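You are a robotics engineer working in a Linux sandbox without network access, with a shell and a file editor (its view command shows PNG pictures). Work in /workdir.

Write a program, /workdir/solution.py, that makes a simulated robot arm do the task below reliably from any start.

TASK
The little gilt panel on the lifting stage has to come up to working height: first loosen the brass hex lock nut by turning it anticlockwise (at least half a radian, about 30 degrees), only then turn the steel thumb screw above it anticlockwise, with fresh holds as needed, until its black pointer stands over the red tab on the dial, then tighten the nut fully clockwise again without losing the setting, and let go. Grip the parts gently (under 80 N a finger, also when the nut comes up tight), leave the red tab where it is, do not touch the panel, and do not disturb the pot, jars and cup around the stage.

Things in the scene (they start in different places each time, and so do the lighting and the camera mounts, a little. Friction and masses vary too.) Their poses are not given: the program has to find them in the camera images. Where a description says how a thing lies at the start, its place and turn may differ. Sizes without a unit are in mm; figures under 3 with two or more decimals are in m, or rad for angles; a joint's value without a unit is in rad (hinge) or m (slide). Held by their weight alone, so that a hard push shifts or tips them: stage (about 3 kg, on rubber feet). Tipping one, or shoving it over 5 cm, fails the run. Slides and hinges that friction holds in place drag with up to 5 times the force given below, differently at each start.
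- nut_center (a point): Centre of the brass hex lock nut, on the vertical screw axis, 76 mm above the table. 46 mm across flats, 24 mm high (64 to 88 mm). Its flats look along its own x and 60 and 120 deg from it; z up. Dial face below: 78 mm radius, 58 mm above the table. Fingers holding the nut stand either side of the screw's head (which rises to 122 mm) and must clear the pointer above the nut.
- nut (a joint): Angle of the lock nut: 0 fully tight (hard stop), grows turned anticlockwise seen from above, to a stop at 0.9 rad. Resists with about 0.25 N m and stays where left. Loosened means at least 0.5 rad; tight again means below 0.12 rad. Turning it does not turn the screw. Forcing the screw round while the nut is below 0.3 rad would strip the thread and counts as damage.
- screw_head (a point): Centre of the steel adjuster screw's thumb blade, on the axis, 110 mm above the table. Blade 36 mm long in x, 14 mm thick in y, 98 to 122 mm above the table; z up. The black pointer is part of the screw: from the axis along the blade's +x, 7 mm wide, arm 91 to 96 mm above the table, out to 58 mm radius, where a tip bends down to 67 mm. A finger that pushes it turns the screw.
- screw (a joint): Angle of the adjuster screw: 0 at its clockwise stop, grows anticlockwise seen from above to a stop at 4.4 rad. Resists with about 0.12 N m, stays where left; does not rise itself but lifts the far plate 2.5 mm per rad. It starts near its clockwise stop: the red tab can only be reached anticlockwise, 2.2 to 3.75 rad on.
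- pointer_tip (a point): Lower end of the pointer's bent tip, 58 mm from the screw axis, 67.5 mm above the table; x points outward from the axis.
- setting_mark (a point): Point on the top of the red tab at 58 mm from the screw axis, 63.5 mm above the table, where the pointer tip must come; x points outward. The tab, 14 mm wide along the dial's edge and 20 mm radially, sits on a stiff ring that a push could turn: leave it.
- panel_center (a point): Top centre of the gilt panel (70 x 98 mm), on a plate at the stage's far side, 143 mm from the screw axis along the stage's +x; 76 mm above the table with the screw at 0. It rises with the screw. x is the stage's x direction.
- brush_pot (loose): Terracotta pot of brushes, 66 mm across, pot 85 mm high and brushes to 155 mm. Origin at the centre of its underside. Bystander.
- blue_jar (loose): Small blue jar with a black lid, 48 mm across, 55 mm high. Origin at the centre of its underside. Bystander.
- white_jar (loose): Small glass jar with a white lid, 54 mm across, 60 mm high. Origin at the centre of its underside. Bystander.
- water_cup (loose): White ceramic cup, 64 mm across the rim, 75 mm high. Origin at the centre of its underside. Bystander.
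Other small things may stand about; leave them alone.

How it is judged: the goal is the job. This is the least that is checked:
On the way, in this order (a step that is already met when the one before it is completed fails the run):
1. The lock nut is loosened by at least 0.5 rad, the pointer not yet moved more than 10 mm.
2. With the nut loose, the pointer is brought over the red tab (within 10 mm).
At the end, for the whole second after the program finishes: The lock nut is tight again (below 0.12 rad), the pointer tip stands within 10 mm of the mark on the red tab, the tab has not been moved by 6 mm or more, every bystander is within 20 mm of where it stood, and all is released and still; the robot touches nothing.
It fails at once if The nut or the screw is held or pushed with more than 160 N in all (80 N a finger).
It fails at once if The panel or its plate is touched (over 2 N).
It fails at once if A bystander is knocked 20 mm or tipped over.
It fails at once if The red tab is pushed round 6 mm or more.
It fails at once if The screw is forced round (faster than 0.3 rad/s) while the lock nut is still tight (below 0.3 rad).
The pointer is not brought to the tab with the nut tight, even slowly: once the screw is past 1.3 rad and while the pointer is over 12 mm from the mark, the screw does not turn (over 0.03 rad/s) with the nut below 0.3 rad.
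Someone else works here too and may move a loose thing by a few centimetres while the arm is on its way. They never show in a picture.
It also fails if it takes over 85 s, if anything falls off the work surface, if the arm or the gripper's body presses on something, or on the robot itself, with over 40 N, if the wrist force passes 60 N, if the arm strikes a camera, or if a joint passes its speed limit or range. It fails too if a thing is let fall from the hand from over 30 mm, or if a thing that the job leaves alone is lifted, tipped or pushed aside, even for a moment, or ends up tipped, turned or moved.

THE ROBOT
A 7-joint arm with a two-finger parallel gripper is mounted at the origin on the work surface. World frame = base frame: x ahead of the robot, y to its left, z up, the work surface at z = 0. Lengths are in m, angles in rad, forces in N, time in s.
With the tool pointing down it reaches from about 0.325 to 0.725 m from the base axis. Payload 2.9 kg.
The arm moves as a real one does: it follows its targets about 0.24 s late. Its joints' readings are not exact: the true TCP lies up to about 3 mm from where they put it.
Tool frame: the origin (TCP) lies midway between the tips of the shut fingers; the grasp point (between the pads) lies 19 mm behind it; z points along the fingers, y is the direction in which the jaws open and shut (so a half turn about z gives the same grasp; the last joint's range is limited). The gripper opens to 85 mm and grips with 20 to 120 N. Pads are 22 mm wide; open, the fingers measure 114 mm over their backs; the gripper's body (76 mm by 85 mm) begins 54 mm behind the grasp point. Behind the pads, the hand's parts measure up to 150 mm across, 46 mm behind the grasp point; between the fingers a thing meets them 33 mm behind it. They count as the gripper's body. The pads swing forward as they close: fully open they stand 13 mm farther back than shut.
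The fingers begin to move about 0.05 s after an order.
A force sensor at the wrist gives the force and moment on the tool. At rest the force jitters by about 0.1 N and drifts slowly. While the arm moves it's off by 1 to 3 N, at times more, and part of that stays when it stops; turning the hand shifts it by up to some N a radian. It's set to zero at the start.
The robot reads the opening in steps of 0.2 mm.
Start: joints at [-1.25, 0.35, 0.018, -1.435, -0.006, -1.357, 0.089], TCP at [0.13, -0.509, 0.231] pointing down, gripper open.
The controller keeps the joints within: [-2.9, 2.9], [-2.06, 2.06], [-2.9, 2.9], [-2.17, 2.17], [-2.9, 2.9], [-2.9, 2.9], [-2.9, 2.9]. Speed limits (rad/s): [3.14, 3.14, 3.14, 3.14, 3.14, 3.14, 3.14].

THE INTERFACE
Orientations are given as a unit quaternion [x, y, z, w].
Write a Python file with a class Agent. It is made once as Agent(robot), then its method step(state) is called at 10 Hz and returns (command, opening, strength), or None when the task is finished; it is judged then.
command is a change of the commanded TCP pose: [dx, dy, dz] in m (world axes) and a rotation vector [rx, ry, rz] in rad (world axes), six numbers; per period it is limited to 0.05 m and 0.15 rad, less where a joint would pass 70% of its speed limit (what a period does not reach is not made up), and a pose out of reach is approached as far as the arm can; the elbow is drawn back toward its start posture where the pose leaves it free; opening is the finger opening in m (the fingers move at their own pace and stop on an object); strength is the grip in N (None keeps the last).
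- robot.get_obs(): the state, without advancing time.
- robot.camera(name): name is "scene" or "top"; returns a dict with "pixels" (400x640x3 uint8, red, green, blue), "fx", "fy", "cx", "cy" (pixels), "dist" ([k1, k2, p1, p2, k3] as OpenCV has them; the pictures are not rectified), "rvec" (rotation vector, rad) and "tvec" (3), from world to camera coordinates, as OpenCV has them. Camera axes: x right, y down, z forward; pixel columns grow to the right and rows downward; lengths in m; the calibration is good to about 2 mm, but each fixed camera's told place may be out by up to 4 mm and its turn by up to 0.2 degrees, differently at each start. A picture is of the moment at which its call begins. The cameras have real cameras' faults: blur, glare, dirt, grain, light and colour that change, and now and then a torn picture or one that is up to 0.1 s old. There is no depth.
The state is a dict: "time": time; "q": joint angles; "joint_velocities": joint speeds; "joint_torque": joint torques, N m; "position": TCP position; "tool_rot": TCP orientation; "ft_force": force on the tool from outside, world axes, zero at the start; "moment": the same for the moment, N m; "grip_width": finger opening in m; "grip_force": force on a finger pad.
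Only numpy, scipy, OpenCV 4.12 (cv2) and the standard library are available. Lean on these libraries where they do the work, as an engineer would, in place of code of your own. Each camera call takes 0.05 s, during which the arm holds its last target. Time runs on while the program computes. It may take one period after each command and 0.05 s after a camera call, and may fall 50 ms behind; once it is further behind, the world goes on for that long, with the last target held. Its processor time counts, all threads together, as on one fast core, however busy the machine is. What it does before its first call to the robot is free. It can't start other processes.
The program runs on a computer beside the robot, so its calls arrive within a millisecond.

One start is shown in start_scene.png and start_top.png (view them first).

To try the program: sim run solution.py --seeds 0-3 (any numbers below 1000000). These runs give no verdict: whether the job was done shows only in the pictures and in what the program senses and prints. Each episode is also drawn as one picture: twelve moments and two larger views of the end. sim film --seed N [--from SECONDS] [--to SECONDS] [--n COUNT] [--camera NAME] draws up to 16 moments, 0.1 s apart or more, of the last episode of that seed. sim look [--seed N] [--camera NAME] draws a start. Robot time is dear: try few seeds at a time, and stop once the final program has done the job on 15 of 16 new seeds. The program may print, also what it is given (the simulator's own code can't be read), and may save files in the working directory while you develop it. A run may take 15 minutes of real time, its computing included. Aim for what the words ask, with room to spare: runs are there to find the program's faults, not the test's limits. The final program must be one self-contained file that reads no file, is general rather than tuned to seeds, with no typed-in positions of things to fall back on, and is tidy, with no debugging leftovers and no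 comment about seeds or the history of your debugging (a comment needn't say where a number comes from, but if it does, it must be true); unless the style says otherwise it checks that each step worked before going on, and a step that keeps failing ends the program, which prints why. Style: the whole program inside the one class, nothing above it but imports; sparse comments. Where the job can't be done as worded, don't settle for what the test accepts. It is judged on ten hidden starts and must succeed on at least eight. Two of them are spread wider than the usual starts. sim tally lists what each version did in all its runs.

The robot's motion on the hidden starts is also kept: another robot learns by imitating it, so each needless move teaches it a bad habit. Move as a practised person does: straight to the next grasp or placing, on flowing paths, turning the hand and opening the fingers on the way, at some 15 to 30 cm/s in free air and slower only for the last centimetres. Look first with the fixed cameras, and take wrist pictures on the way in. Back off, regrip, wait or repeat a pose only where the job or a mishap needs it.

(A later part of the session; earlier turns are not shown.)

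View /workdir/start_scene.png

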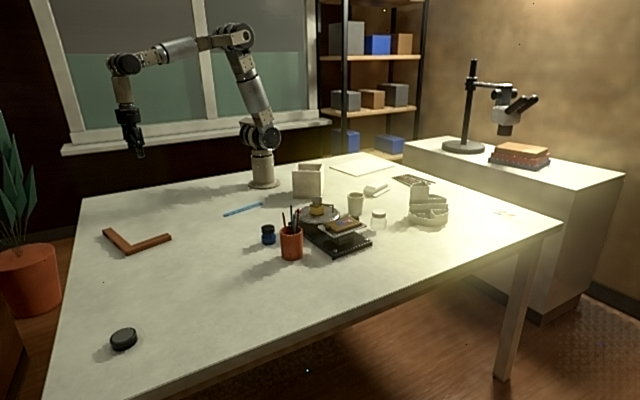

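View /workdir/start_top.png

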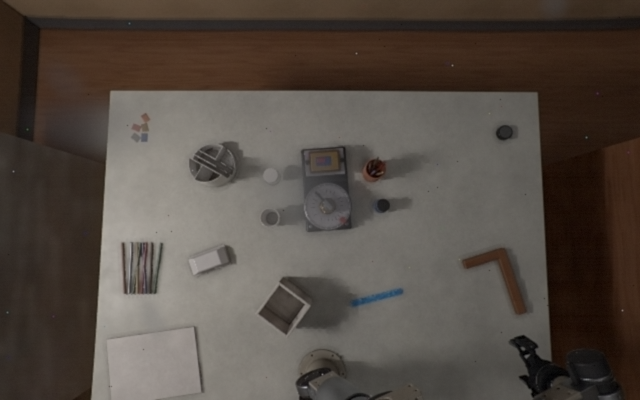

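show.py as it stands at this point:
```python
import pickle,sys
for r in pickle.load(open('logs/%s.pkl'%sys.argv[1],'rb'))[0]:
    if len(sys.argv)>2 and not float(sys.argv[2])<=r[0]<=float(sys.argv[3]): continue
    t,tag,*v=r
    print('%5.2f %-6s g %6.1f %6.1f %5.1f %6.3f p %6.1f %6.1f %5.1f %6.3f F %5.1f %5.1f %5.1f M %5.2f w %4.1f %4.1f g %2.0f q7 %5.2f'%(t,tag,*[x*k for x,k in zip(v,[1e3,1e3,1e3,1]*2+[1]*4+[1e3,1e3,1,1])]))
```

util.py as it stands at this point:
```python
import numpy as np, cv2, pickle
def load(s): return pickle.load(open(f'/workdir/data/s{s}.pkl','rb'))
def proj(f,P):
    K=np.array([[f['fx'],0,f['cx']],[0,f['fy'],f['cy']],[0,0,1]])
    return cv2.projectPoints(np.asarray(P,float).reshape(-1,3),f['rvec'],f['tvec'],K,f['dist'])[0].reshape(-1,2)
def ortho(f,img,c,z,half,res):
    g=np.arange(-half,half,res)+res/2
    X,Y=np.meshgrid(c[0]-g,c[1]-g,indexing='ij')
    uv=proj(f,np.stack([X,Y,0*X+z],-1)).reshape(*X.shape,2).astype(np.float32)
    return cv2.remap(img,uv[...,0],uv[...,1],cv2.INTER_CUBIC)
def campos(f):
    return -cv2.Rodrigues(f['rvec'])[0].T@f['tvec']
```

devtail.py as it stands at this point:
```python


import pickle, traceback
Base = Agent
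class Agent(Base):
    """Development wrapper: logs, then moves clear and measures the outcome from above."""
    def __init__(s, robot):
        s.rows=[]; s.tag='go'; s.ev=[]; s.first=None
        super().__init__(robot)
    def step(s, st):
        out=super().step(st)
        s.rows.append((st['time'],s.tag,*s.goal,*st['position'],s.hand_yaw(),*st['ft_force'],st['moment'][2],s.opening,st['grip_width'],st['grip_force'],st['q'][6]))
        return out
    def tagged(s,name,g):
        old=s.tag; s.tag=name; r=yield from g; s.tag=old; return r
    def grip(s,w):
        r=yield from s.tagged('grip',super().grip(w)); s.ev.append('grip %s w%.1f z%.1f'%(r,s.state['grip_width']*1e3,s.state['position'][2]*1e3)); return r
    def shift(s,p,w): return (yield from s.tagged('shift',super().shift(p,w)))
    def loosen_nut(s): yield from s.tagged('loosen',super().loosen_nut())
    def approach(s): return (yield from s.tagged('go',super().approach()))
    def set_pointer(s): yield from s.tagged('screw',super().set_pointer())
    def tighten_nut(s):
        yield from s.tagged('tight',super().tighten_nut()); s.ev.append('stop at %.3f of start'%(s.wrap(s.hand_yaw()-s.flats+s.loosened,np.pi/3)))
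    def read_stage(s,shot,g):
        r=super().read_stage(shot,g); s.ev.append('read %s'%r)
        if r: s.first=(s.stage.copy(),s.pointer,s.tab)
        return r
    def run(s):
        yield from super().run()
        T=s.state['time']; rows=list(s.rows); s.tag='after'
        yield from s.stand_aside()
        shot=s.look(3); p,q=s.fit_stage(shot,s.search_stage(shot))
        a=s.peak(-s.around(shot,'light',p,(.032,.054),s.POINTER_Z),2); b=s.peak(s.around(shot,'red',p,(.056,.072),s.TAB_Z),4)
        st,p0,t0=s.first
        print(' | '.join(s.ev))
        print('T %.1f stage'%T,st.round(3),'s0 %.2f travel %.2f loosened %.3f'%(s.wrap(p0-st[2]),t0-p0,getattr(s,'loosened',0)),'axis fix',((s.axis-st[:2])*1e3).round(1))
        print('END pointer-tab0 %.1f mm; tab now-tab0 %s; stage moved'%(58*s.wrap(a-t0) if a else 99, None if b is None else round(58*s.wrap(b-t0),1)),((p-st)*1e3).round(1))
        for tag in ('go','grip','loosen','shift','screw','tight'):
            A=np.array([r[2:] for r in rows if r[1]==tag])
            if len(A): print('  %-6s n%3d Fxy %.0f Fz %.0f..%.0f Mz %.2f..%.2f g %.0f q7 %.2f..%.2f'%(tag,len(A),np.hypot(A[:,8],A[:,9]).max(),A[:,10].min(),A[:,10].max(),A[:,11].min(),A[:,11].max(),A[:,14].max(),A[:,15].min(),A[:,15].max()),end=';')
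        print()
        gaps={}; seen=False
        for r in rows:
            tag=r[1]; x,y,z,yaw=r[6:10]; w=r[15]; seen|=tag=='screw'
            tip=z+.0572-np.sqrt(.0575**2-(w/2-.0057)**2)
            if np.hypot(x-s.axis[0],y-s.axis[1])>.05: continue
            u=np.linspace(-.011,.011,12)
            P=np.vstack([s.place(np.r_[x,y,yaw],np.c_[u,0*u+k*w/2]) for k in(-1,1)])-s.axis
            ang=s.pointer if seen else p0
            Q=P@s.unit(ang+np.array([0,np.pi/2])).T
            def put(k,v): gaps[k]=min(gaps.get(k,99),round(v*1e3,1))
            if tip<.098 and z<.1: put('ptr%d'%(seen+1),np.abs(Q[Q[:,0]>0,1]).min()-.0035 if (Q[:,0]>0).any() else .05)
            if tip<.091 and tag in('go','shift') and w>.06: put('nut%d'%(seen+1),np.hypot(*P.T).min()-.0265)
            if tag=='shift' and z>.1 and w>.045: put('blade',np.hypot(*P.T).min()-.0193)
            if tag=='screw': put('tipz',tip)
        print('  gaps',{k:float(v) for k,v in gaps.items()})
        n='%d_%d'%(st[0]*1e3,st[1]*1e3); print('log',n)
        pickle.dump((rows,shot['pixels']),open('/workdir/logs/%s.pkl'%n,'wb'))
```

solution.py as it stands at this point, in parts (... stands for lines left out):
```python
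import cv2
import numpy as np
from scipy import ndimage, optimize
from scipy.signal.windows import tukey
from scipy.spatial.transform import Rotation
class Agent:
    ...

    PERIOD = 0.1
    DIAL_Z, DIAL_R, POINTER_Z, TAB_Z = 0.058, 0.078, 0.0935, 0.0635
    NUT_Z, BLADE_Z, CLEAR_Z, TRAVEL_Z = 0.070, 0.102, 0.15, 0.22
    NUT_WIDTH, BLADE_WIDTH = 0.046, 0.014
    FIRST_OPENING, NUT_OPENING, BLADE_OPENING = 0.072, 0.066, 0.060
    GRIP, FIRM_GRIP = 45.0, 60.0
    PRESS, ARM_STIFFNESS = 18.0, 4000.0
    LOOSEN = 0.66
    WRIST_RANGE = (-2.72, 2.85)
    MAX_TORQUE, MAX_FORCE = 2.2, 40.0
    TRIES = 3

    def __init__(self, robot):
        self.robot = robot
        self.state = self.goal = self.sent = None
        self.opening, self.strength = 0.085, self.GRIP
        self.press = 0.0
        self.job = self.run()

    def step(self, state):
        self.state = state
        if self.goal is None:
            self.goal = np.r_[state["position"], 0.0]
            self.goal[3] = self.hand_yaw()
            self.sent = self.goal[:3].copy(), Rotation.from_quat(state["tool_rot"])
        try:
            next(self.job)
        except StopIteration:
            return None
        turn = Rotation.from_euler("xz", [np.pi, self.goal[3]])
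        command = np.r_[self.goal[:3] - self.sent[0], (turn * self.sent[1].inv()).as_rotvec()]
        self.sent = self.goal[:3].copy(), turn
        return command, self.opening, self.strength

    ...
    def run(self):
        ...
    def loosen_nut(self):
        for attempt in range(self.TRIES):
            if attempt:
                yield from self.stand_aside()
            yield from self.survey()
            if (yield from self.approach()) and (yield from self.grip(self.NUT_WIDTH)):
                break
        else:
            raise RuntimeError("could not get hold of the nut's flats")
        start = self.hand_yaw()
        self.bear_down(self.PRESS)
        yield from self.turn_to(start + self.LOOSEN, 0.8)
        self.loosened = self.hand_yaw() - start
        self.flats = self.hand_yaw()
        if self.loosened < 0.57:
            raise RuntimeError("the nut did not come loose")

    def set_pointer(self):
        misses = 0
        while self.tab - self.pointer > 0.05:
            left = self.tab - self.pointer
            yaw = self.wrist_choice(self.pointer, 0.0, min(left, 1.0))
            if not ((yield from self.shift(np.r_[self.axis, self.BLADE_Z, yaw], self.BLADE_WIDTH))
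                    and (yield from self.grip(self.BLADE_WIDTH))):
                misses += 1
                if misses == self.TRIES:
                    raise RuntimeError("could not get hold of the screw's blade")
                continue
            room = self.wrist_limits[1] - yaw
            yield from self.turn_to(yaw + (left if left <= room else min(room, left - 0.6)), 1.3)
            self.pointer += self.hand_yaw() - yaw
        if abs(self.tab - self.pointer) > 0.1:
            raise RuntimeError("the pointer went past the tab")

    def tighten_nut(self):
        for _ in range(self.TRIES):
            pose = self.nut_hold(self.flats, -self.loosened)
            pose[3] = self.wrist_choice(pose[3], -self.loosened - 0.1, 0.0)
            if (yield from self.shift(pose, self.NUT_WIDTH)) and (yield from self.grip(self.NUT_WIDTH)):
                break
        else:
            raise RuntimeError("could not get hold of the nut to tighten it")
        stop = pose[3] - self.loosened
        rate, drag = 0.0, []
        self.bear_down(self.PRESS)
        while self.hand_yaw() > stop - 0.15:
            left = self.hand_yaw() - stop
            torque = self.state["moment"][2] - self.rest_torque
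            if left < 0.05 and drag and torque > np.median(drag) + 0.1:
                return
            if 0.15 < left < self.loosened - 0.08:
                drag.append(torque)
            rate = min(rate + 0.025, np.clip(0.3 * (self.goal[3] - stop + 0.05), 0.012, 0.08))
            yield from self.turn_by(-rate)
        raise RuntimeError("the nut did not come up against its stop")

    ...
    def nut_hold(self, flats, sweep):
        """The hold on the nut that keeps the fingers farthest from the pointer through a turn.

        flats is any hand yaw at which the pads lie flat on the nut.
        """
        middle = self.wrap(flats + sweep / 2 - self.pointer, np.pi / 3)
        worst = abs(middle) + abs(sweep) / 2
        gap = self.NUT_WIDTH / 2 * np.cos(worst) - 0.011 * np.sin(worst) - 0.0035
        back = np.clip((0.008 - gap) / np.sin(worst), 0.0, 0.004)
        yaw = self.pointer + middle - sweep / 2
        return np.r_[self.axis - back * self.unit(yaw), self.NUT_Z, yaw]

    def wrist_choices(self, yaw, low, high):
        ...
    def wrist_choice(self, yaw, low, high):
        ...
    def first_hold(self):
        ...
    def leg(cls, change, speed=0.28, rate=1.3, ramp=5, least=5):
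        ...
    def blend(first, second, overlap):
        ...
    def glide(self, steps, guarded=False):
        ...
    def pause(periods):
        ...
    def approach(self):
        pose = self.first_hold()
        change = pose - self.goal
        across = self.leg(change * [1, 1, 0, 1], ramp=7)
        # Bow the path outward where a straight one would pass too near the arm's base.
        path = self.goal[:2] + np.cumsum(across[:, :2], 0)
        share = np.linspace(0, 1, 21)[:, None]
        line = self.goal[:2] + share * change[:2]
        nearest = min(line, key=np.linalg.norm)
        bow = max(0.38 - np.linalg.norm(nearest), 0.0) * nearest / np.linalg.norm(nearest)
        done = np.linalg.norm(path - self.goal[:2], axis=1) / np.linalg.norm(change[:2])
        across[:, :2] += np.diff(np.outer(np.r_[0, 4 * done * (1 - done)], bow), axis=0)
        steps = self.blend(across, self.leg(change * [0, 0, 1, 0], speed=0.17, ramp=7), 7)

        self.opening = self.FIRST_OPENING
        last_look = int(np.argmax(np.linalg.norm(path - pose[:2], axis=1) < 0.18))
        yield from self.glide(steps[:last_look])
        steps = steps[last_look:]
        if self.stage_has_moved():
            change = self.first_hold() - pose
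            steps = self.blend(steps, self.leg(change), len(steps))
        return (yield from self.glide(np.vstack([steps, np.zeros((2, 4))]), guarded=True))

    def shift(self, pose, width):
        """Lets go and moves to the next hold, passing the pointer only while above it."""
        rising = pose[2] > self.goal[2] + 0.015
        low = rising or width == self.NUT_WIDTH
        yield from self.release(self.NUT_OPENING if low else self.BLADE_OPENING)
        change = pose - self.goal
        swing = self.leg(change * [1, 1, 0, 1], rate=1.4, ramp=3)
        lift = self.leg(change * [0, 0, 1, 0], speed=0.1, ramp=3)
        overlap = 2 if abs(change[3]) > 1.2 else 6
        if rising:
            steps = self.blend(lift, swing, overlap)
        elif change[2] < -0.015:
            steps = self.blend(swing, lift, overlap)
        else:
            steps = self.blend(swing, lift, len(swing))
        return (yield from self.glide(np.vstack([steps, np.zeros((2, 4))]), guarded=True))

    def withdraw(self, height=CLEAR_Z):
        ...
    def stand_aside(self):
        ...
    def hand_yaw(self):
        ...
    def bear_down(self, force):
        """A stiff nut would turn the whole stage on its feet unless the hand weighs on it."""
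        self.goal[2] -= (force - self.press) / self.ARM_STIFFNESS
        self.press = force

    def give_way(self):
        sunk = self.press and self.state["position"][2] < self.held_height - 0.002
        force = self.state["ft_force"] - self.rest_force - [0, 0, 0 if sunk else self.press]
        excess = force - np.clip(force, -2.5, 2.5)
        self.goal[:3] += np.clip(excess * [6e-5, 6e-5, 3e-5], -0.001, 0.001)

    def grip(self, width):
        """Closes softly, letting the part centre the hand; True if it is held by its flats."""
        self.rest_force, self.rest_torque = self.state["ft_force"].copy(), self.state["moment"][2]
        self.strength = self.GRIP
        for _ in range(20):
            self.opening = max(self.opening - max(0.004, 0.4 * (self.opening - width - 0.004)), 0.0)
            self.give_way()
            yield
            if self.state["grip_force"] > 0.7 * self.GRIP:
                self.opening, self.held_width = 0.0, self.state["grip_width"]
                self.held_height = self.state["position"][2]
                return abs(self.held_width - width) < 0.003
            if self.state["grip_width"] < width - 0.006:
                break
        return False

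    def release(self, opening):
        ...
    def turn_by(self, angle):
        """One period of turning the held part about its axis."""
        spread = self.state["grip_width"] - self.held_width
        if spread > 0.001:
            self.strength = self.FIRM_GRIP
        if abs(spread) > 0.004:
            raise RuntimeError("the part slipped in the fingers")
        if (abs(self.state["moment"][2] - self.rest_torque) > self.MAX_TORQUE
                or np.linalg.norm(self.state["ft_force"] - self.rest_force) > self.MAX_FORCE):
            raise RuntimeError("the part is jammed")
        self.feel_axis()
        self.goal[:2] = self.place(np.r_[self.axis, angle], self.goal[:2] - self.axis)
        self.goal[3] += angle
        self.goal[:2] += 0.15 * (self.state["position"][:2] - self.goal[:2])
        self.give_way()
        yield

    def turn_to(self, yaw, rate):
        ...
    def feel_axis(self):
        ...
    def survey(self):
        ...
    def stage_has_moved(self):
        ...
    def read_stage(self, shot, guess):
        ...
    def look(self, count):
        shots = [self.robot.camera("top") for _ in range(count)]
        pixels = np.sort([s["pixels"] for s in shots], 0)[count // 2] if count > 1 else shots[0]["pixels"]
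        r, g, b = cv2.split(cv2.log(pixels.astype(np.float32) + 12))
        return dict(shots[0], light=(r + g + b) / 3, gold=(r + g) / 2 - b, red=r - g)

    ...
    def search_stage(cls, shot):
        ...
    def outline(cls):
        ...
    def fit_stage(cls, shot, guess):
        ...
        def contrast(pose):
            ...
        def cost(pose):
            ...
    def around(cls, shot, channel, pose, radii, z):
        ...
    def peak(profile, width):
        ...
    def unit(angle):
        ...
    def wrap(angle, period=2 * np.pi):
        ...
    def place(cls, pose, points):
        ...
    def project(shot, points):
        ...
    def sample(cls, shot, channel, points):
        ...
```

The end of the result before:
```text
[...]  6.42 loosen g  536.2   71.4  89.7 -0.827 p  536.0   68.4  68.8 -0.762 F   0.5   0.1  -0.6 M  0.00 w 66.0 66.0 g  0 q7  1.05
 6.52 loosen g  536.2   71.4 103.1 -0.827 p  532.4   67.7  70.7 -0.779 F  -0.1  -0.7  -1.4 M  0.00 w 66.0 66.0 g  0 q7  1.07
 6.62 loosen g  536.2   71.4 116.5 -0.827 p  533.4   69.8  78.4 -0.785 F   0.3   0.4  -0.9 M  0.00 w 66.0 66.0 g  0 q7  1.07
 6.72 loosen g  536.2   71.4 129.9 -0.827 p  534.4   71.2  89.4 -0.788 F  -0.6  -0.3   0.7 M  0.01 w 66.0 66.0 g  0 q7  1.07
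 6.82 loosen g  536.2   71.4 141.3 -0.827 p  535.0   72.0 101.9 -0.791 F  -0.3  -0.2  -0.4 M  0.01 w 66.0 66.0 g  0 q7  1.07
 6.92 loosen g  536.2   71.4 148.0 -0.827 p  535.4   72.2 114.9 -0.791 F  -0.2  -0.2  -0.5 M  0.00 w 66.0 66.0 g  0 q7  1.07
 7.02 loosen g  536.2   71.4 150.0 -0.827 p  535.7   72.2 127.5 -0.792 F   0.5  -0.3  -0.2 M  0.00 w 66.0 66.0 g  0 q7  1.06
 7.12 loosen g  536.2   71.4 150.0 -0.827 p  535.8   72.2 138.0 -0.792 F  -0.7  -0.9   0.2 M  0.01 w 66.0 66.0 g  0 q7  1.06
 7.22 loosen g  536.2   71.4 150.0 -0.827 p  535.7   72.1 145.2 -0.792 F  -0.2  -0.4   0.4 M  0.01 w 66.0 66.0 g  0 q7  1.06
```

```bash
cd /workdir; python3 - <<'E'
s=open('solution.py').read()
def R(a,b):
    global s
    assert s.count(a)==1,a
    s=s.replace(a,b)
R("PRESS, ARM_STIFFNESS = 18.0, 4000.0","LOOSEN_PRESS, TIGHTEN_PRESS, ARM_STIFFNESS = 9.0, 15.0, 5000.0")
R("""        start = self.hand_yaw()
        self.bear_down(self.PRESS)""","""        start = self.hand_yaw()
        self.bear_down(self.LOOSEN_PRESS)""")
R("self.bear_down(self.PRESS)","self.bear_down(self.TIGHTEN_PRESS)")
R("2.2, 40.0","2.2, 45.0")
R("self.LOOSEN, 0.8)","self.LOOSEN, 0.7)")
open('solution.py','w').write(s)
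E
cat solution.py devtail.py > dev.py; sim run dev.py --seeds 2-7 | grep -v drawn;  python3 show.py 539_66 17.7 21
```

```text
seed 2: ran (20.4 s, 0.25 s of it while the program computed)
  peaks (forces smoothed over 0.04 s; joint_speed as a share of its limit): {'wrist_N': 22.27, 'joint_speed': 0.46}
  printed:
    Done: pointer turned to the tab, nut tight against its stop.
    read True | grip True w45.0 z71.8 | grip True w13.0 z104.9 | grip True w44.8 z71.9 | stop at -0.033 of start
    T 15.6 stage [ 0.568 -0.158 -0.944] s0 0.65 travel 2.64 loosened 0.637 axis fix [-4.7  1.6]
    END pointer-tab0 0.6 mm; tab now-tab0 -0.2; stage moved [ 0.8 -1.4  1.5]
      go     n 52 Fxy 6 Fz -2..14 Mz -0.01..1.24 g 51 q7 -1.82..0.34;  grip   n 18 Fxy 1 Fz -1..3 Mz -0.01..0.01 g 7 q7 -2.41..0.32;  loosen n 16 Fxy 11 Fz -0..20 Mz -1.03..0.00 g 48 q7 -0.30..0.30;  shift  n 21 Fxy 6 Fz -2..13 Mz -1.01..0.01 g 47 q7 -2.39..0.06;  screw  n 28 Fxy 5 Fz -6..1 Mz -0.17..0.00 g 46 q7 -2.34..0.12;  tight  n 18 Fxy 6 Fz -0..15 Mz 0.38..1.01 g 51 q7 -2.42..-1.83;
      gaps {'ptr1': 9.6, 'nut1': 5.0, 'blade': -0.3, 'tipz': 99.0, 'ptr2': 3.9, 'nut2': 2.1}
    log 568_-157
seed 3: ran (24.8 s, 0.25 s of it while the program computed)
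  peaks (forces smoothed over 0.04 s; joint_speed as a share of its limit): {'wrist_N': 25.07, 'joint_speed': 0.41}
  printed:
    Done: pointer turned to the tab, nut tight against its stop.
    read True | grip True w44.8 z72.3 | grip True w13.0 z106.3 | grip True w12.8 z103.8 | grip True w44.8 z73.1 | stop at -0.019 of start
    T 20.1 stage [ 0.458 -0.201  0.038] s0 0.33 travel 3.49 loosened 0.645 axis fix [0.  3.1]
    END pointer-tab0 1.6 mm; tab now-tab0 0.0; stage moved [ 0.5  0.5 -8.8]
      go     n 47 Fxy 4 Fz -2..18 Mz -0.01..1.35 g 48 q7 -0.89..0.24;  grip   n 25 Fxy 3 Fz -1..2 Mz -0.01..0.03 g 1 q7 -1.50..0.23;  loosen n 17 Fxy 8 Fz 5..23 Mz -1.01..0.06 g 50 q7 -0.42..0.21;  shift  n 50 Fxy 2 Fz -4..11 Mz -0.99..0.01 g 49 q7 -2.74..0.09;  screw  n 41 Fxy 7 Fz -8..12 Mz -0.17..0.12 g 48 q7 -2.71..0.21;  tight  n 18 Fxy 5 Fz 3..23 Mz 0.01..1.02 g 48 q7 -1.50..-0.90;
      gaps {'ptr1': 7.2, 'nut1': 4.4, 'tipz': 99.0, 'blade': 4.1, 'ptr2': 10.3, 'nut2': 2.0}
    log 458_-201
seed 4: ran (25.18 s, 0.23 s of it while the program computed)
  peaks (forces smoothed over 0.04 s; joint_speed as a share of its limit): {'wrist_N': 26.49, 'joint_speed': 0.39}
  printed:
    Done: pointer turned to the tab, nut tight against its stop.
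    read True | grip True w44.6 z72.4 | grip True w13.0 z106.8 | grip True w12.8 z103.8 | grip True w44.8 z73.0 | stop at -0.032 of start
    T 20.4 stage [ 0.562  0.017 -0.094] s0 0.24 travel 3.19 loosened 0.643 axis fix [3.2 3.9]
    END pointer-tab0 -1.2 mm; tab now-tab0 0.0; stage moved [0.9 0.  1.2]
      go     n 55 Fxy 9 Fz -4..24 Mz -0.01..0.69 g 50 q7 0.09..0.85;  grip   n 25 Fxy 3 Fz -1..2 Mz -0.01..0.02 g 1 q7 0.03..0.84;  loosen n 16 Fxy 12 Fz 4..25 Mz -0.53..0.30 g 50 q7 0.19..0.81;  shift  n 49 Fxy 3 Fz -6..13 Mz -0.47..0.02 g 49 q7 -2.47..0.32;  screw  n 38 Fxy 8 Fz -5..17 Mz -0.16..0.01 g 49 q7 -2.40..0.45;  tight  n 18 Fxy 4 Fz 2..23 Mz 0.01..0.50 g 50 q7 0.05..0.69;
      gaps {'ptr1': 10.4, 'nut1': 2.7, 'blade': 4.1, 'tipz': 99.0, 'ptr2': 4.9, 'nut2': 4.1}
    log 562_16
seed 5: ran (25.7 s, 0.25 s of it while the program computed)
  peaks (forces smoothed over 0.04 s; joint_speed as a share of its limit): {'wrist_N': 26.11, 'joint_speed': 0.44}
  printed:
    Done: pointer turned to the tab, nut tight against its stop.
    read True | grip True w44.8 z72.7 | grip True w13.0 z106.7 | grip True w12.8 z104.0 | grip True w44.8 z73.0 | stop at -0.042 of start
    T 21.0 stage [ 0.539  0.066 -0.5  ] s0 0.20 travel 3.39 loosened 0.636 axis fix [1.2 2.3]
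    END pointer-tab0 -0.4 mm; tab now-tab0 -0.1; stage moved [ 1.  -0.3  3.2]
      go     n 56 Fxy 7 Fz -1..18 Mz -0.01..1.23 g 49 q7 0.09..1.35;  grip   n 25 Fxy 6 Fz -3..0 Mz -0.01..0.05 g 3 q7 -0.42..1.34;  loosen n 16 Fxy 10 Fz 1..24 Mz -1.05..0.00 g 51 q7 0.71..1.31;  shift  n 52 Fxy 3 Fz -4..14 Mz -0.99..0.06 g 49 q7 -2.13..0.68;  screw  n 39 Fxy 10 Fz -6..17 Mz -0.15..0.03 g 48 q7 -2.06..0.79;  tight  n 19 Fxy 4 Fz 6..23 Mz 0.19..1.05 g 50 q7 -0.42..0.19;
      gaps {'ptr1': 9.9, 'nut1': 5.1, 'blade': 1.1, 'tipz': 99.0, 'ptr2': 6.6, 'nut2': 4.5}
    log 539_66
seed 6: ran (25.18 s, 0.23 s of it while the program computed)
  peaks (forces smoothed over 0.04 s; joint_speed as a share of its limit): {'wrist_N': 23.03, 'joint_speed': 0.43}
  printed:
    Done: pointer turned to the tab, nut tight against its stop.
    read True | grip True w44.8 z72.3 | grip True w13.0 z105.1 | grip True w12.8 z104.0 | grip True w44.8 z73.2 | stop at -0.016 of start
    T 20.4 stage [ 0.55  -0.099 -0.288] s0 0.47 travel 3.23 loosened 0.643 axis fix [1. 3.]
    END pointer-tab0 -0.5 mm; tab now-tab0 -0.4; stage moved [ 1.2 -0.5 -1.4]
      go     n 51 Fxy 3 Fz -2..18 Mz -0.04..1.09 g 49 q7 -0.33..0.09;  grip   n 25 Fxy 3 Fz -1..1 Mz -0.05..-0.02 g 1 q7 -0.93..0.19;  loosen n 16 Fxy 10 Fz 0..22 Mz -0.93..-0.03 g 51 q7 -0.86..-0.25;  shift  n 53 Fxy 3 Fz -5..13 Mz -0.93..-0.02 g 50 q7 -2.72..0.07;  screw  n 39 Fxy 8 Fz -6..14 Mz -0.23..-0.01 g 48 q7 -2.68..0.20;  tight  n 17 Fxy 5 Fz 5..23 Mz 0.07..0.86 g 49 q7 -0.94..-0.34;
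      gaps {'ptr1': 9.4, 'nut1': 3.1, 'blade': 4.1, 'tipz': 99.0, 'ptr2': 7.5, 'nut2': 5.0}
    log 550_-99
seed 7: ran (20.88 s, 0.23 s of it while the program computed)
  peaks (forces smoothed over 0.04 s; joint_speed as a share of its limit): {'wrist_N': 25.02, 'joint_speed': 0.55}
  printed:
    Done: pointer turned to the tab, nut tight against its stop.
    read True | grip True w44.6 z74.1 | grip True w13.0 z106.5 | grip True w44.8 z72.3 | stop at -0.033 of start
    T 16.1 stage [ 0.54   0.123 -0.813] s0 0.19 travel 2.83 loosened 0.641 axis fix [2.2 4.6]
    END pointer-tab0 -1.5 mm; tab now-tab0 -0.0; stage moved [ 0.6 -0.5  7.3]
      go     n 58 Fxy 5 Fz -2..17 Mz -0.01..1.20 g 50 q7 -1.46..1.77;  grip   n 18 Fxy 11 Fz -1..2 Mz -0.01..0.03 g 5 q7 -2.02..1.76;  loosen n 16 Fxy 8 Fz 3..25 Mz -1.01..0.02 g 51 q7 1.12..1.73;  shift  n 19 Fxy 3 Fz -2..20 Mz -1.00..0.02 g 50 q7 -1.98..1.10;  screw  n 28 Fxy 10 Fz -2..14 Mz -0.16..-0.07 g 48 q7 -1.66..1.01;  tight  n 19 Fxy 6 Fz 2..17 Mz 0.01..1.02 g 50 q7 -2.03..-1.45;
      gaps {'ptr1': 5.4, 'nut1': 5.2, 'tipz': 99.0, 'blade': 2.8, 'ptr2': 12.2, 'nut2': 3.7}
    log 539_123
6 run
17.72 grip   g  542.8   70.6  70.0  0.672 p  542.6   71.8  74.9  0.674 F  -0.0  -1.1  -0.4 M  0.05 w 51.6 55.8 g  0 q7 -0.41
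17.82 grip   g  542.8   70.6  70.0  0.672 p  542.4   70.5  73.8  0.675 F  -0.4  -1.1  -0.3 M  0.05 w 47.6 51.9 g  0 q7 -0.42
17.92 grip   g  542.8   70.6  70.0  0.672 p  541.9   70.0  73.0  0.674 F   0.1  -1.4  -0.3 M  0.05 w 43.6 47.8 g  0 q7 -0.42
18.02 tight  g  542.7   70.4  66.8  0.647 p  541.8   69.8  73.0  0.675 F   0.1  -0.8   5.6 M  0.19 w  0.0 44.8 g 48 q7 -0.42
18.12 tight  g  542.7   70.2  66.6  0.597 p  541.8   69.8  73.0  0.674 F   0.3  -1.5   6.7 M  0.24 w  0.0 44.8 g 48 q7 -0.42
18.22 tight  g  542.6   70.0  66.6  0.522 p  541.8   69.8  72.9  0.672 F  -0.5  -0.9  14.4 M  0.55 w  0.0 44.8 g 49 q7 -0.42
18.32 tight  g  542.5   69.9  66.6  0.442 p  541.8   69.8  72.8  0.661 F  -3.0  -0.1  18.9 M  1.04 w  0.0 44.8 g 49 q7 -0.41
18.42 tight  g  542.5   69.7  66.7  0.362 p  541.9   69.7  72.8  0.618 F  -3.2  -0.2  21.7 M  1.04 w  0.0 44.8 g 50 q7 -0.37
18.52 tight  g  542.4   69.6  66.9  0.282 p  541.9   69.6  72.8  0.557 F  -3.1  -0.9  22.0 M  1.05 w  0.0 44.8 g 50 q7 -0.32
18.62 tight  g  542.3   69.4  67.0  0.202 p  542.0   69.5  72.8  0.487 F  -3.7   0.2  23.1 M  1.05 w  0.0 44.8 g 50 q7 -0.25
18.72 tight  g  542.2   69.3  67.2  0.137 p  542.0   69.4  72.8  0.412 F  -3.4  -0.0  22.4 M  1.04 w  0.0 44.8 g 50 q7 -0.19
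18.82 tight  g  542.2   69.3  67.3  0.092 p  542.1   69.3  72.8  0.335 F  -3.5   0.4  22.0 M  1.04 w  0.0 44.8 g 50 q7 -0.12
18.92 tight  g  542.1   69.2  67.4  0.060 p  542.2   69.2  72.8  0.261 F  -4.4   0.3  21.8 M  1.04 w  0.0 44.8 g 50 q7 -0.05
19.02 tight  g  542.0   69.2  67.5  0.038 p  542.2   69.1  72.8  0.198 F  -4.3   0.5  21.3 M  1.03 w  0.0 44.8 g 50 q7  0.01
19.12 tight  g  541.9   69.1  67.6  0.022 p  542.2   69.0  72.8  0.147 F  -4.1  -0.0  20.4 M  1.03 w  0.0 44.8 g 50 q7  0.05
19.22 tight  g  541.9   69.1  67.7  0.010 p  542.2   69.0  72.8  0.109 F  -3.5  -0.2  20.2 M  1.03 w  0.0 44.8 g 49 q7  0.09
19.32 tight  g  541.9   69.1  67.7 -0.002 p  542.2   68.9  72.8  0.080 F  -3.4  -0.3  19.5 M  1.03 w  0.0 44.8 g 49 q7  0.11
19.42 tight  g  541.9   69.0  67.7 -0.014 p  542.2   68.9  72.8  0.059 F  -3.2  -0.3  19.3 M  1.02 w  0.0 44.8 g 49 q7  0.13
19.52 tight  g  542.0   69.0  67.8 -0.026 p  542.2   68.9  72.8  0.043 F  -2.9  -0.1  18.3 M  1.03 w  0.0 44.8 g 49 q7  0.15
19.62 tight  g  542.0   68.9  67.8 -0.038 p  542.2   68.8  72.8  0.029 F  -2.9   0.4  18.5 M  1.02 w  0.0 44.8 g 49 q7  0.16
19.72 tight  g  542.0   68.9  67.8 -0.050 p  542.3   68.8  72.8  0.016 F  -3.1   0.2  18.4 M  1.01 w  0.0 44.8 g 49 q7  0.18
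19.82 tight  g  542.0   68.9  67.8 -0.062 p  542.3   68.8  72.8  0.003 F  -3.0   0.2  18.4 M  1.02 w  0.0 44.8 g 49 q7  0.19
19.92 go     g  542.0   68.9  70.8 -0.006 p  542.3   68.8  72.8 -0.006 F  -3.3  -0.3  18.4 M  1.23 w 66.0 44.8 g 49 q7  0.20
20.02 go     g  542.0   68.9  73.1 -0.006 p  542.2   70.4  71.0 -0.046 F  -1.2   6.5  -0.7 M  0.04 w 66.0 50.8 g  0 q7  0.23
20.12 go     g  542.0   68.9  81.0 -0.006 p  541.5   68.4  70.7 -0.043 F  -0.1  -1.8   0.7 M  0.02 w 66.0 64.9 g  0 q7  0.22
20.22 go     g  542.0   68.9  94.6 -0.006 p  540.2   67.8  70.3 -0.032 F   0.0  -0.8   0.2 M  0.03 w 66.0 66.0 g  0 q7  0.21
20.32 go     g  542.0   68.9 110.4 -0.006 p  538.3   66.9  72.0 -0.023 F  -0.6  -0.7  -0.9 M  0.03 w 66.0 66.0 g  0 q7  0.20
20.42 go     g  542.0   68.9 126.2 -0.006 p  539.5   67.3  81.1 -0.016 F  -0.1  -0.7  -1.2 M  0.03 w 66.0 66.0 g  0 q7  0.20
20.52 go     g  542.0   68.9 139.8 -0.006 p  540.5   68.6  93.9 -0.011 F   0.2  -0.0  -0.1 M  0.02 w 66.0 66.0 g  0 q7  0.20
20.62 go     g  542.0   68.9 147.7 -0.006 p  541.1   69.2 108.4 -0.008 F  -0.2  -0.5  -0.4 M  0.03 w 66.0 66.0 g  0 q7  0.20
20.72 go     g  542.0   68.9 150.0 -0.006 p  541.4   69.4 122.6 -0.007 F  -0.5  -2.1  -0.4 M  0.03 w 66.0 66.0 g  0 q7  0.20
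20.82 go     g  542.0   68.9 150.0 -0.006 p  541.5   69.4 135.0 -0.006 F  -0.8  -1.6  -1.0 M  0.03 w 66.0 66.0 g  0 q7  0.20
20.92 go     g  542.0   68.9 150.0 -0.006 p  541.5   69.5 143.6 -0.006 F  -0.2  -1.0   0.7 M  0.02 w 66.0 66.0 g  0 q7  0.20
```

```bash
cd /workdir; python3 - <<'E'
s=open('solution.py').read()
def R(a,b):
    global s
    assert s.count(a)==1,a
    s=s.replace(a,b)
R("np.clip((0.008 - gap) / np.sin(worst), 0.0, 0.004)","np.clip((0.0095 - gap) / np.sin(worst), 0.0, 0.005)")
R("pose = self.nut_hold(self.flats, -self.loosened)","pose = self.nut_hold(self.flats, -self.loosened - 0.06)")
R("""                self.held_height = self.state["position"][2]
""","""                self.held_at = self.state["position"].copy()
""")
R("self.held_height - 0.002","self.held_at[2] - 0.002")
R("""        self.feel_axis()
""","""        if np.linalg.norm(self.state["position"] - self.held_at) > 0.013:
            raise RuntimeError("the stage is being dragged along")
        self.feel_axis()
""")
R("""        except StopIteration:
            return None
""","""        except StopIteration:
            return None
        except RuntimeError as error:
            print("Stopped:", error)
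            return None
""")
open('solution.py','w').write(s)
E
cat solution.py devtail.py > dev.py
cat dev.py - > inj1.py <<'E'
B2=Agent
class Agent(B2):
    def read_stage(s,shot,g):
        r=super().read_stage(shot,g)
        s.axis=s.axis+0.005*s.unit(s.pointer+ (0 if s.stage[1]>0 else np.pi)); return r
E
cat dev.py - > inj2.py <<'E'
B2=Agent
class Agent(B2):
    n=0
    def read_stage(s,shot,g):
        r=super().read_stage(shot,g); s.n+=1
        if s.n==1:
            s.stage=s.stage+[.03,-.025,0]; s.axis=s.stage[:2].copy()
        return r
E
cat solution.py - > reach.py <<'E'
B=Agent
class Agent(B):
    def run(s):
        for r,az,z,yaw in((.70,-.5,.228,-3.0),(.5,-.4,.228,-1.3),(.38,-.6,.228,-1.3)):
            yield from s.glide(s.leg(np.r_[r*s.unit(az),z,yaw]-s.goal,ramp=7)); yield from s.pause(8)
            print(r,((s.state['position']-s.goal[:3])*1e3).round(1),round(s.hand_yaw()-s.goal[3],3),s.state['q'].round(2))
E
sim run inj1.py --seeds 3,8 | grep -v drawn; sim run inj2.py --seeds 13 | grep -v drawn; sim run reach.py --seeds 1
cat > cmp.py <<'E'
from util import *; import glob
P=np.load('poses.npy'); T=[]
for s in range(16):
    for fn in glob.glob('logs/*.pkl'):
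        x,y=map(int,fn[5:-4].split('_'))
        if np.hypot(x/1e3-P[s,0],y/1e3-P[s,1])<.008:
            f=load(s)[0]; a=ortho(f,f['pixels'],P[s,:2]+[.03,0],.03,.3,.0015).mean(2); b=ortho(f,pickle.load(open(fn,'rb'))[1],P[s,:2]+[.03,0],.03,.3,.0015).mean(2)
            a*=150/np.median(a); b*=150/np.median(b); T.append(np.clip(np.dstack([a,b,b]),0,255)); break
T=T[:12]; T+=[T[0]*0]*(12-len(T))
cv2.imwrite('o.png',np.vstack([np.hstack(T[i:i+4]) for i in range(0,12,4)]).astype(np.uint8))
E
python3 cmp.py
```

View /workdir/o.png

```text
seed 3: ran (24.58 s, 0.23 s of it while the program computed)
  peaks (forces smoothed over 0.04 s; joint_speed as a share of its limit): {'wrist_N': 24.93, 'joint_speed': 0.41}
  printed:
    Done: pointer turned to the tab, nut tight against its stop.
    read True | grip True w44.6 z72.8 | grip True w13.0 z106.2 | grip True w12.8 z103.8 | grip True w44.8 z73.1 | stop at -0.019 of start
    T 19.9 stage [ 0.458 -0.201  0.038] s0 0.33 travel 3.49 loosened 0.643 axis fix [0.  3.1]
    END pointer-tab0 1.7 mm; tab now-tab0 0.0; stage moved [ 0.4  0.5 -9.2]
      go     n 46 Fxy 4 Fz -2..17 Mz -0.01..1.17 g 48 q7 -0.90..0.23;  grip   n 25 Fxy 9 Fz -1..8 Mz -0.01..0.06 g 4 q7 -1.50..0.22;  loosen n 17 Fxy 11 Fz 11..23 Mz -1.00..0.05 g 48 q7 -0.43..0.20;  shift  n 49 Fxy 2 Fz -4..13 Mz -0.98..0.01 g 47 q7 -2.74..0.09;  screw  n 41 Fxy 4 Fz -9..9 Mz -0.16..0.12 g 48 q7 -2.71..0.21;  tight  n 18 Fxy 4 Fz 4..23 Mz -0.01..1.02 g 48 q7 -1.50..-0.91;
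      gaps {'ptr1': 9.4, 'nut1': 2.8, 'tipz': 99.0, 'blade': 3.9, 'ptr2': 10.3, 'nut2': 1.9}
    log 458_-201
seed 8: ran (25.35 s, 0.2 s of it while the program computed)
  peaks (forces smoothed over 0.04 s; joint_speed as a share of its limit): {'wrist_N': 27.22, 'joint_speed': 0.39}
  printed:
    Done: pointer turned to the tab, nut tight against its stop.
    read True | grip True w44.8 z72.6 | grip True w13.0 z105.1 | grip True w12.8 z104.6 | grip True w44.8 z73.5 | stop at -0.029 of start
    T 20.7 stage [0.486 0.22  0.377] s0 0.34 travel 2.65 loosened 0.643 axis fix [-2.3  4.1]
    END pointer-tab0 -0.4 mm; tab now-tab0 0.2; stage moved [0.8 0.5 3.7]
      go     n 59 Fxy 9 Fz -2..17 Mz -0.03..1.28 g 48 q7 -0.25..0.69;  grip   n 25 Fxy 4 Fz -0..1 Mz -0.03..-0.01 g 1 q7 -0.28..0.79;  loosen n 16 Fxy 11 Fz 3..24 Mz -0.89..-0.06 g 51 q7 -0.91..-0.28;  shift  n 52 Fxy 4 Fz -2..16 Mz -0.87..0.03 g 50 q7 -2.15..0.66;  screw  n 33 Fxy 7 Fz -1..15 Mz -0.18..-0.01 g 48 q7 -2.09..0.80;  tight  n 19 Fxy 4 Fz 6..27 Mz -0.02..0.86 g 49 q7 0.02..0.65;
      gaps {'ptr1': 3.7, 'nut1': 2.5, 'blade': 3.3, 'tipz': 99.0, 'ptr2': 13.1, 'nut2': 4.1}
    log 485_219
2 run
seed 13: ran (25.78 s, 0.28 s of it while the program computed)
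  peaks (forces smoothed over 0.04 s; joint_speed as a share of its limit): {'wrist_N': 25.07, 'joint_speed': 0.39}
  printed:
    Done: pointer turned to the tab, nut tight against its stop.
    read True | read True | grip True w44.8 z72.6 | grip True w13.0 z105.1 | grip True w12.8 z104.4 | grip True w44.8 z73.3 | stop at -0.045 of start
    T 21.1 stage [ 0.494  0.142 -0.059] s0 0.51 travel 3.15 loosened 0.642 axis fix [-3.   1.5]
    END pointer-tab0 -0.3 mm; tab now-tab0 -0.3; stage moved [0.9 0.2 6.5]
      go     n 57 Fxy 5 Fz -2..18 Mz -0.01..0.71 g 49 q7 -0.09..0.09;  grip   n 25 Fxy 5 Fz -0..1 Mz 0.01..0.04 g 3 q7 -0.72..0.42;  loosen n 16 Fxy 10 Fz 5..22 Mz -0.42..0.18 g 48 q7 -0.64..-0.01;  shift  n 53 Fxy 2 Fz -4..13 Mz -0.39..0.04 g 47 q7 -2.52..0.30;  screw  n 37 Fxy 7 Fz -3..14 Mz -0.14..0.11 g 48 q7 -2.45..0.43;  tight  n 19 Fxy 3 Fz 6..25 Mz 0.20..0.47 g 49 q7 -0.73..-0.10;
      gaps {'ptr1': 9.3, 'nut1': 3.6, 'blade': 3.9, 'tipz': 99.0, 'ptr2': 8.4, 'nut2': 4.5}
    log 494_141
1 run
seed 1: ran (9.7 s)
  peaks (forces smoothed over 0.04 s; joint_speed as a share of its limit): {'wrist_N': 1.31, 'joint_speed': 0.41}
  printed:
    0.7 [-0.4  0.4  2.9] -0.0 [-0.48  0.82  0.11 -0.68 -0.08 -1.65  2.59]
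    0.5 [-2.2  1.1  2.8] 0.001 [-0.44  0.26  0.16 -1.55 -0.05 -1.33  1.03]
    0.38 [-1.   0.6  2.8] -0.0 [-0.44  0.02 -0.04 -1.84 -0.   -1.28  0.82]
seed 1 drawn, picture: /workdir/pics/film_36_1.png
1 run
```

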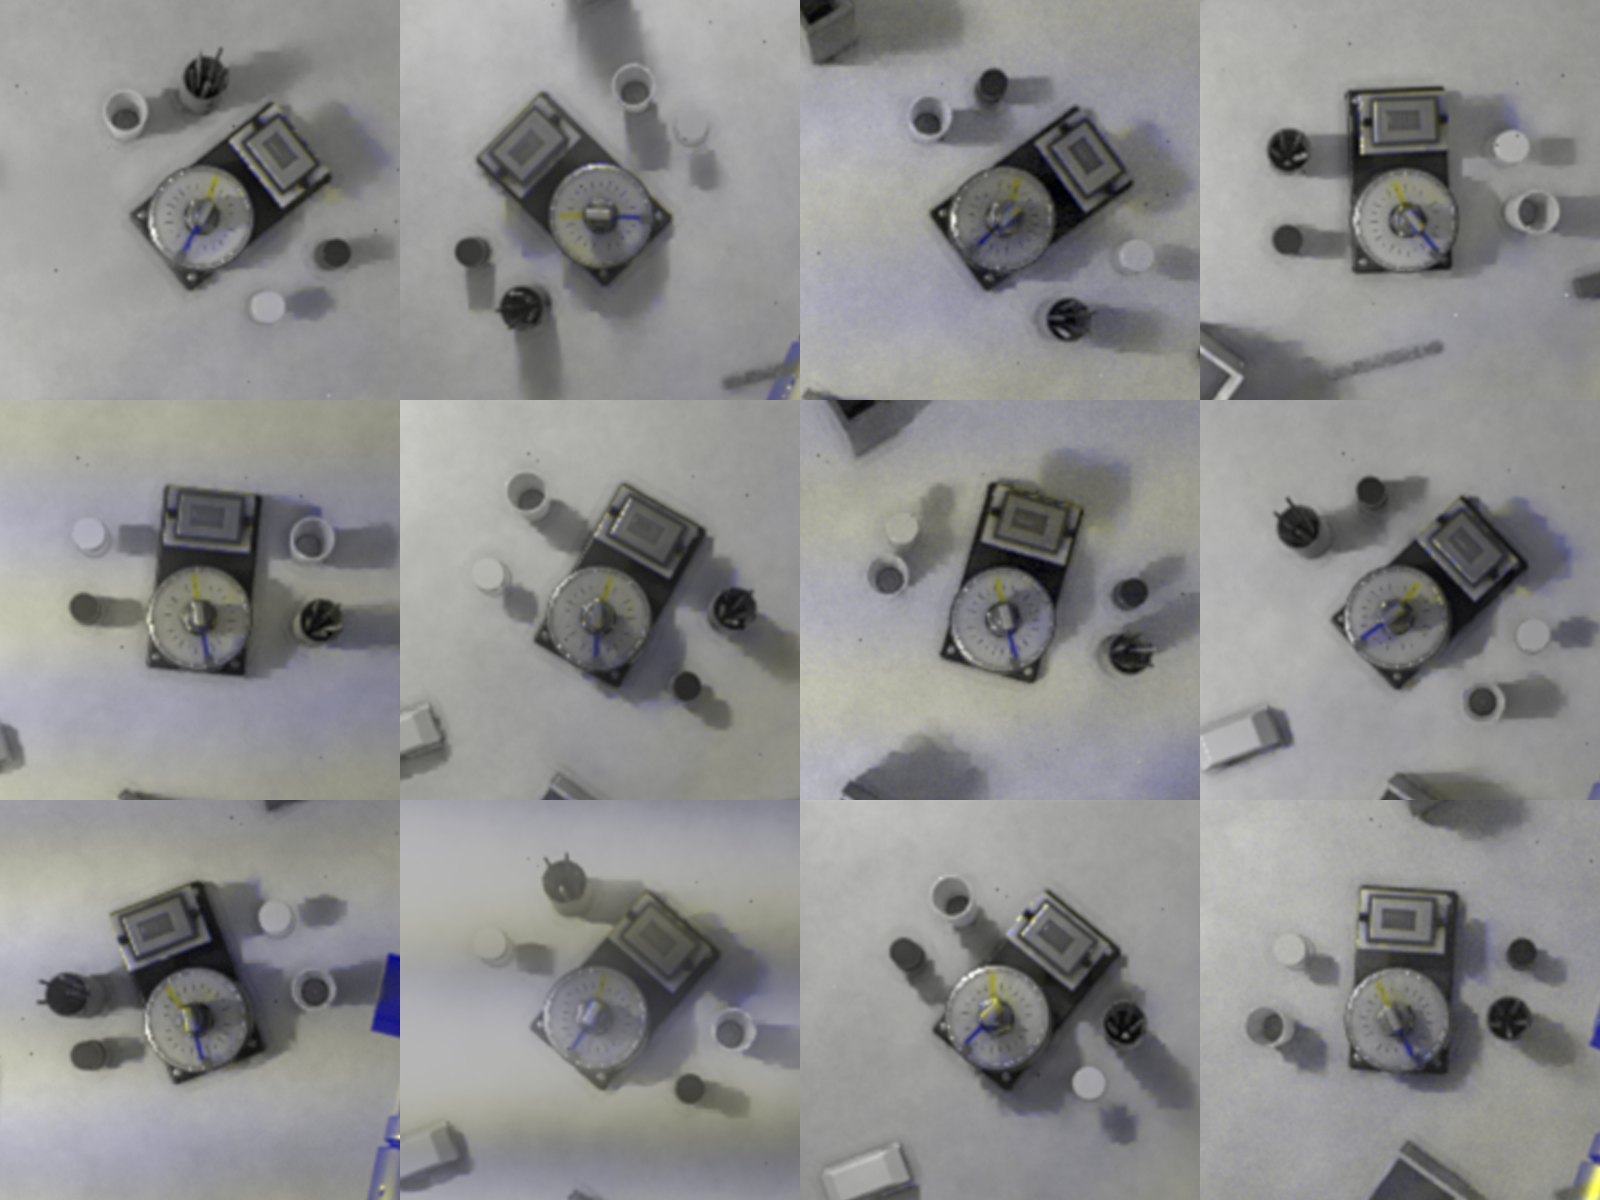

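```bash
cd /workdir; python3 - <<'E'
s=open('solution.py').read()
def R(a,b):
    global s
    assert s.count(a)==1,a
    s=s.replace(a,b)
R("""        self.opening, self.strength = 0.085, self.GRIP
        self.press = 0.0
""","""        self.opening, self.strength, self.press = 0.085, self.GRIP, 0.0
        self.stage = self.axis = self.doubt = self.wrist_limits = None
        self.pointer = self.tab = self.flats = self.loosened = None
        self.rest_force = self.rest_torque = self.held_width = self.held_at = None
""")
R("A stiff nut would turn","A stiff nut can turn")
R("""        pixels = np.sort([s["pixels"] for s in shots], 0)[count // 2] if count > 1 else shots[0]["pixels"]
""","""        pixels = np.median([s["pixels"] for s in shots], 0) if count > 1 else shots[0]["pixels"]
""")
R("""        share = np.linspace(0, 1, 21)[:, None]
        line = self.goal[:2] + share * change[:2]
        nearest = min(line, key=np.linalg.norm)
""","""        nearest = min(path, key=np.linalg.norm)
""")
R("""    def shift(self, pose, width):""","""    def shift(self, pose):""")
R("""        rising = pose[2] > self.goal[2] + 0.015
        low = rising or width == self.NUT_WIDTH
        yield from self.release(self.NUT_OPENING if low else self.BLADE_OPENING)
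""","""        at_nut = min(pose[2], self.goal[2]) < (self.NUT_Z + self.BLADE_Z) / 2
        yield from self.release(self.NUT_OPENING if at_nut else self.BLADE_OPENING)
""")
R("        if rising:\n","        if change[2] > 0.015:\n")
R("self.shift(np.r_[self.axis, self.BLADE_Z, yaw], self.BLADE_WIDTH)","self.shift(np.r_[self.axis, self.BLADE_Z, yaw])")
R("self.shift(pose, self.NUT_WIDTH)","self.shift(pose)")
open('solution.py','w').write(s)
s=open('devtail.py').read()
R("def shift(s,p,w): return (yield from s.tagged('shift',super().shift(p,w)))","def shift(s,p): return (yield from s.tagged('shift',super().shift(p)))")
R("if r: s.first=","if r: s.shot0={k:v for k,v in shot.items() if k not in('light','gold','red')}; s.first=")
R("(rows,shot['pixels'])","(rows,shot['pixels'],s.shot0,st)")
R("gaps.get(k,99)","gaps.get(k,999)")
open('devtail.py','w').write(s)
E
mv logs logs_old; mkdir logs; cat solution.py devtail.py > dev.py; sim run dev.py --seeds 1000-1007 | grep -v drawn | tee r1.txt | grep -v '^      go\|printed\|log '
```

```text
seed 1000: ran (23.06 s, 0.21 s of it while the program computed)
  peaks (forces smoothed over 0.04 s; joint_speed as a share of its limit): {'wrist_N': 27.26, 'joint_speed': 0.42}
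    Done: pointer turned to the tab, nut tight against its stop.
    read True | grip True w44.8 z72.6 | grip True w13.0 z105.0 | grip True w44.8 z70.8 | stop at -0.034 of start
    T 18.4 stage [0.486 0.128 0.002] s0 0.44 travel 2.57 loosened 0.637 axis fix [-2.9  0.6]
    END pointer-tab0 0.9 mm; tab now-tab0 0.5; stage moved [0.7 0.2 3. ]
      gaps {'ptr1': 8.7, 'nut1': 1.1, 'blade': 3.9, 'tipz': 104.6, 'ptr2': 11.9, 'nut2': 2.8}
seed 1001: ran (20.52 s, 0.27 s of it while the program computed)
  peaks (forces smoothed over 0.04 s; joint_speed as a share of its limit): {'wrist_N': 27.93, 'joint_speed': 0.5}
    Done: pointer turned to the tab, nut tight against its stop.
    read True | grip True w44.8 z73.0 | grip True w13.0 z105.9 | grip True w44.8 z72.4 | stop at -0.048 of start
    T 15.8 stage [ 0.436 -0.237  0.688] s0 0.20 travel 3.61 loosened 0.645 axis fix [1.2 4. ]
    END pointer-tab0 1.6 mm; tab now-tab0 0.3; stage moved [ -0.5   0.4 -15. ]
      gaps {'ptr1': 10.7, 'nut1': 2.3, 'tipz': 105.6, 'blade': 2.7, 'ptr2': 11.4, 'nut2': 3.7}
seed 1002: ran (23.19 s, 0.24 s of it while the program computed)
  peaks (forces smoothed over 0.04 s; joint_speed as a share of its limit): {'wrist_N': 25.92, 'joint_speed': 0.39}
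    Done: pointer turned to the tab, nut tight against its stop.
    read True | grip True w44.8 z72.2 | grip True w13.0 z106.6 | grip True w44.8 z70.2 | stop at -0.027 of start
    T 18.4 stage [ 0.569  0.044 -0.156] s0 0.17 travel 2.89 loosened 0.649 axis fix [-2.6  5.8]
    END pointer-tab0 0.1 mm; tab now-tab0 -0.0; stage moved [ 0.9 -0.3  3.9]
      gaps {'ptr1': 8.8, 'nut1': 5.4, 'blade': -2.1, 'tipz': 106.2, 'ptr2': 11.1, 'nut2': 2.8}
seed 1003: ran (20.09 s, 0.24 s of it while the program computed)
  peaks (forces smoothed over 0.04 s; joint_speed as a share of its limit): {'wrist_N': 24.94, 'joint_speed': 0.38}
    Done: pointer turned to the tab, nut tight against its stop.
    read True | grip True w44.8 z72.2 | grip True w13.0 z105.1 | grip True w44.8 z73.0 | stop at -0.017 of start
    T 15.5 stage [ 0.463 -0.085  0.097] s0 0.68 travel 2.75 loosened 0.643 axis fix [-2.2  0.7]
    END pointer-tab0 0.8 mm; tab now-tab0 0.4; stage moved [ 0.6  0.3 -4.4]
      gaps {'ptr1': 11.3, 'nut1': 3.3, 'blade': 4.0, 'tipz': 104.9, 'ptr2': 6.1, 'nut2': 5.6}
seed 1004: ran (24.05 s, 0.2 s of it while the program computed)
  peaks (forces smoothed over 0.04 s; joint_speed as a share of its limit): {'wrist_N': 27.04, 'joint_speed': 0.44}
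    Done: pointer turned to the tab, nut tight against its stop.
    read True | grip True w44.8 z72.9 | grip True w13.0 z106.2 | grip True w12.8 z104.5 | grip True w44.8 z73.4 | stop at -0.027 of start
    T 19.4 stage [ 0.464 -0.228 -0.028] s0 0.17 travel 2.89 loosened 0.645 axis fix [4.2 5.6]
    END pointer-tab0 2.1 mm; tab now-tab0 0.4; stage moved [  0.6   0.1 -18. ]
      gaps {'ptr1': 10.7, 'nut1': 1.9, 'tipz': 104.3, 'blade': 2.9, 'ptr2': 12.1, 'nut2': 4.1}
seed 1005: ran (21.27 s, 0.23 s of it while the program computed)
  peaks (forces smoothed over 0.04 s; joint_speed as a share of its limit): {'wrist_N': 23.93, 'joint_speed': 0.45}
    Done: pointer turned to the tab, nut tight against its stop.
    read True | grip True w44.8 z72.8 | grip True w13.0 z105.3 | grip True w44.8 z72.3 | stop at -0.035 of start
    T 16.6 stage [0.467 0.269 0.091] s0 0.64 travel 2.43 loosened 0.639 axis fix [2.8 4.9]
    END pointer-tab0 0.8 mm; tab now-tab0 -0.6; stage moved [ 0.6 -0.7 14.5]
      gaps {'ptr1': 13.6, 'nut1': 2.6, 'blade': 4.5, 'tipz': 104.9, 'ptr2': 10.1, 'nut2': 5.1}
seed 1006: ran (25.07 s, 0.23 s of it while the program computed)
  peaks (forces smoothed over 0.04 s; joint_speed as a share of its limit): {'wrist_N': 27.76, 'joint_speed': 0.39}
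    Done: pointer turned to the tab, nut tight against its stop.
    read True | grip True w44.8 z72.4 | grip True w13.0 z105.0 | grip True w12.8 z104.6 | grip True w44.8 z73.0 | stop at -0.036 of start
    T 20.4 stage [ 0.512 -0.028 -0.466] s0 0.48 travel 2.97 loosened 0.645 axis fix [1.  3.1]
    END pointer-tab0 -0.7 mm; tab now-tab0 -0.2; stage moved [ 1.1 -0.5  1.4]
      gaps {'ptr1': 11.4, 'nut1': 4.5, 'blade': 3.0, 'tipz': 104.3, 'ptr2': 5.1, 'nut2': 2.6}
seed 1007: ran (26.17 s, 0.23 s of it while the program computed)
  peaks (forces smoothed over 0.04 s; joint_speed as a share of its limit): {'wrist_N': 23.29, 'joint_speed': 0.51}
    Done: pointer turned to the tab, nut tight against its stop.
    read True | grip True w44.6 z72.8 | grip True w13.0 z105.0 | grip True w12.8 z104.2 | grip True w44.8 z73.2 | stop at -0.039 of start
    T 21.4 stage [ 0.513  0.207 -0.001] s0 0.41 travel 3.26 loosened 0.635 axis fix [2.5 5.1]
    END pointer-tab0 0.1 mm; tab now-tab0 -0.3; stage moved [0.8 0.1 4.2]
      gaps {'ptr1': 13.1, 'nut1': 3.1, 'blade': -2.7, 'tipz': 103.9, 'ptr2': 8.5, 'nut2': 5.4}
8 run
```

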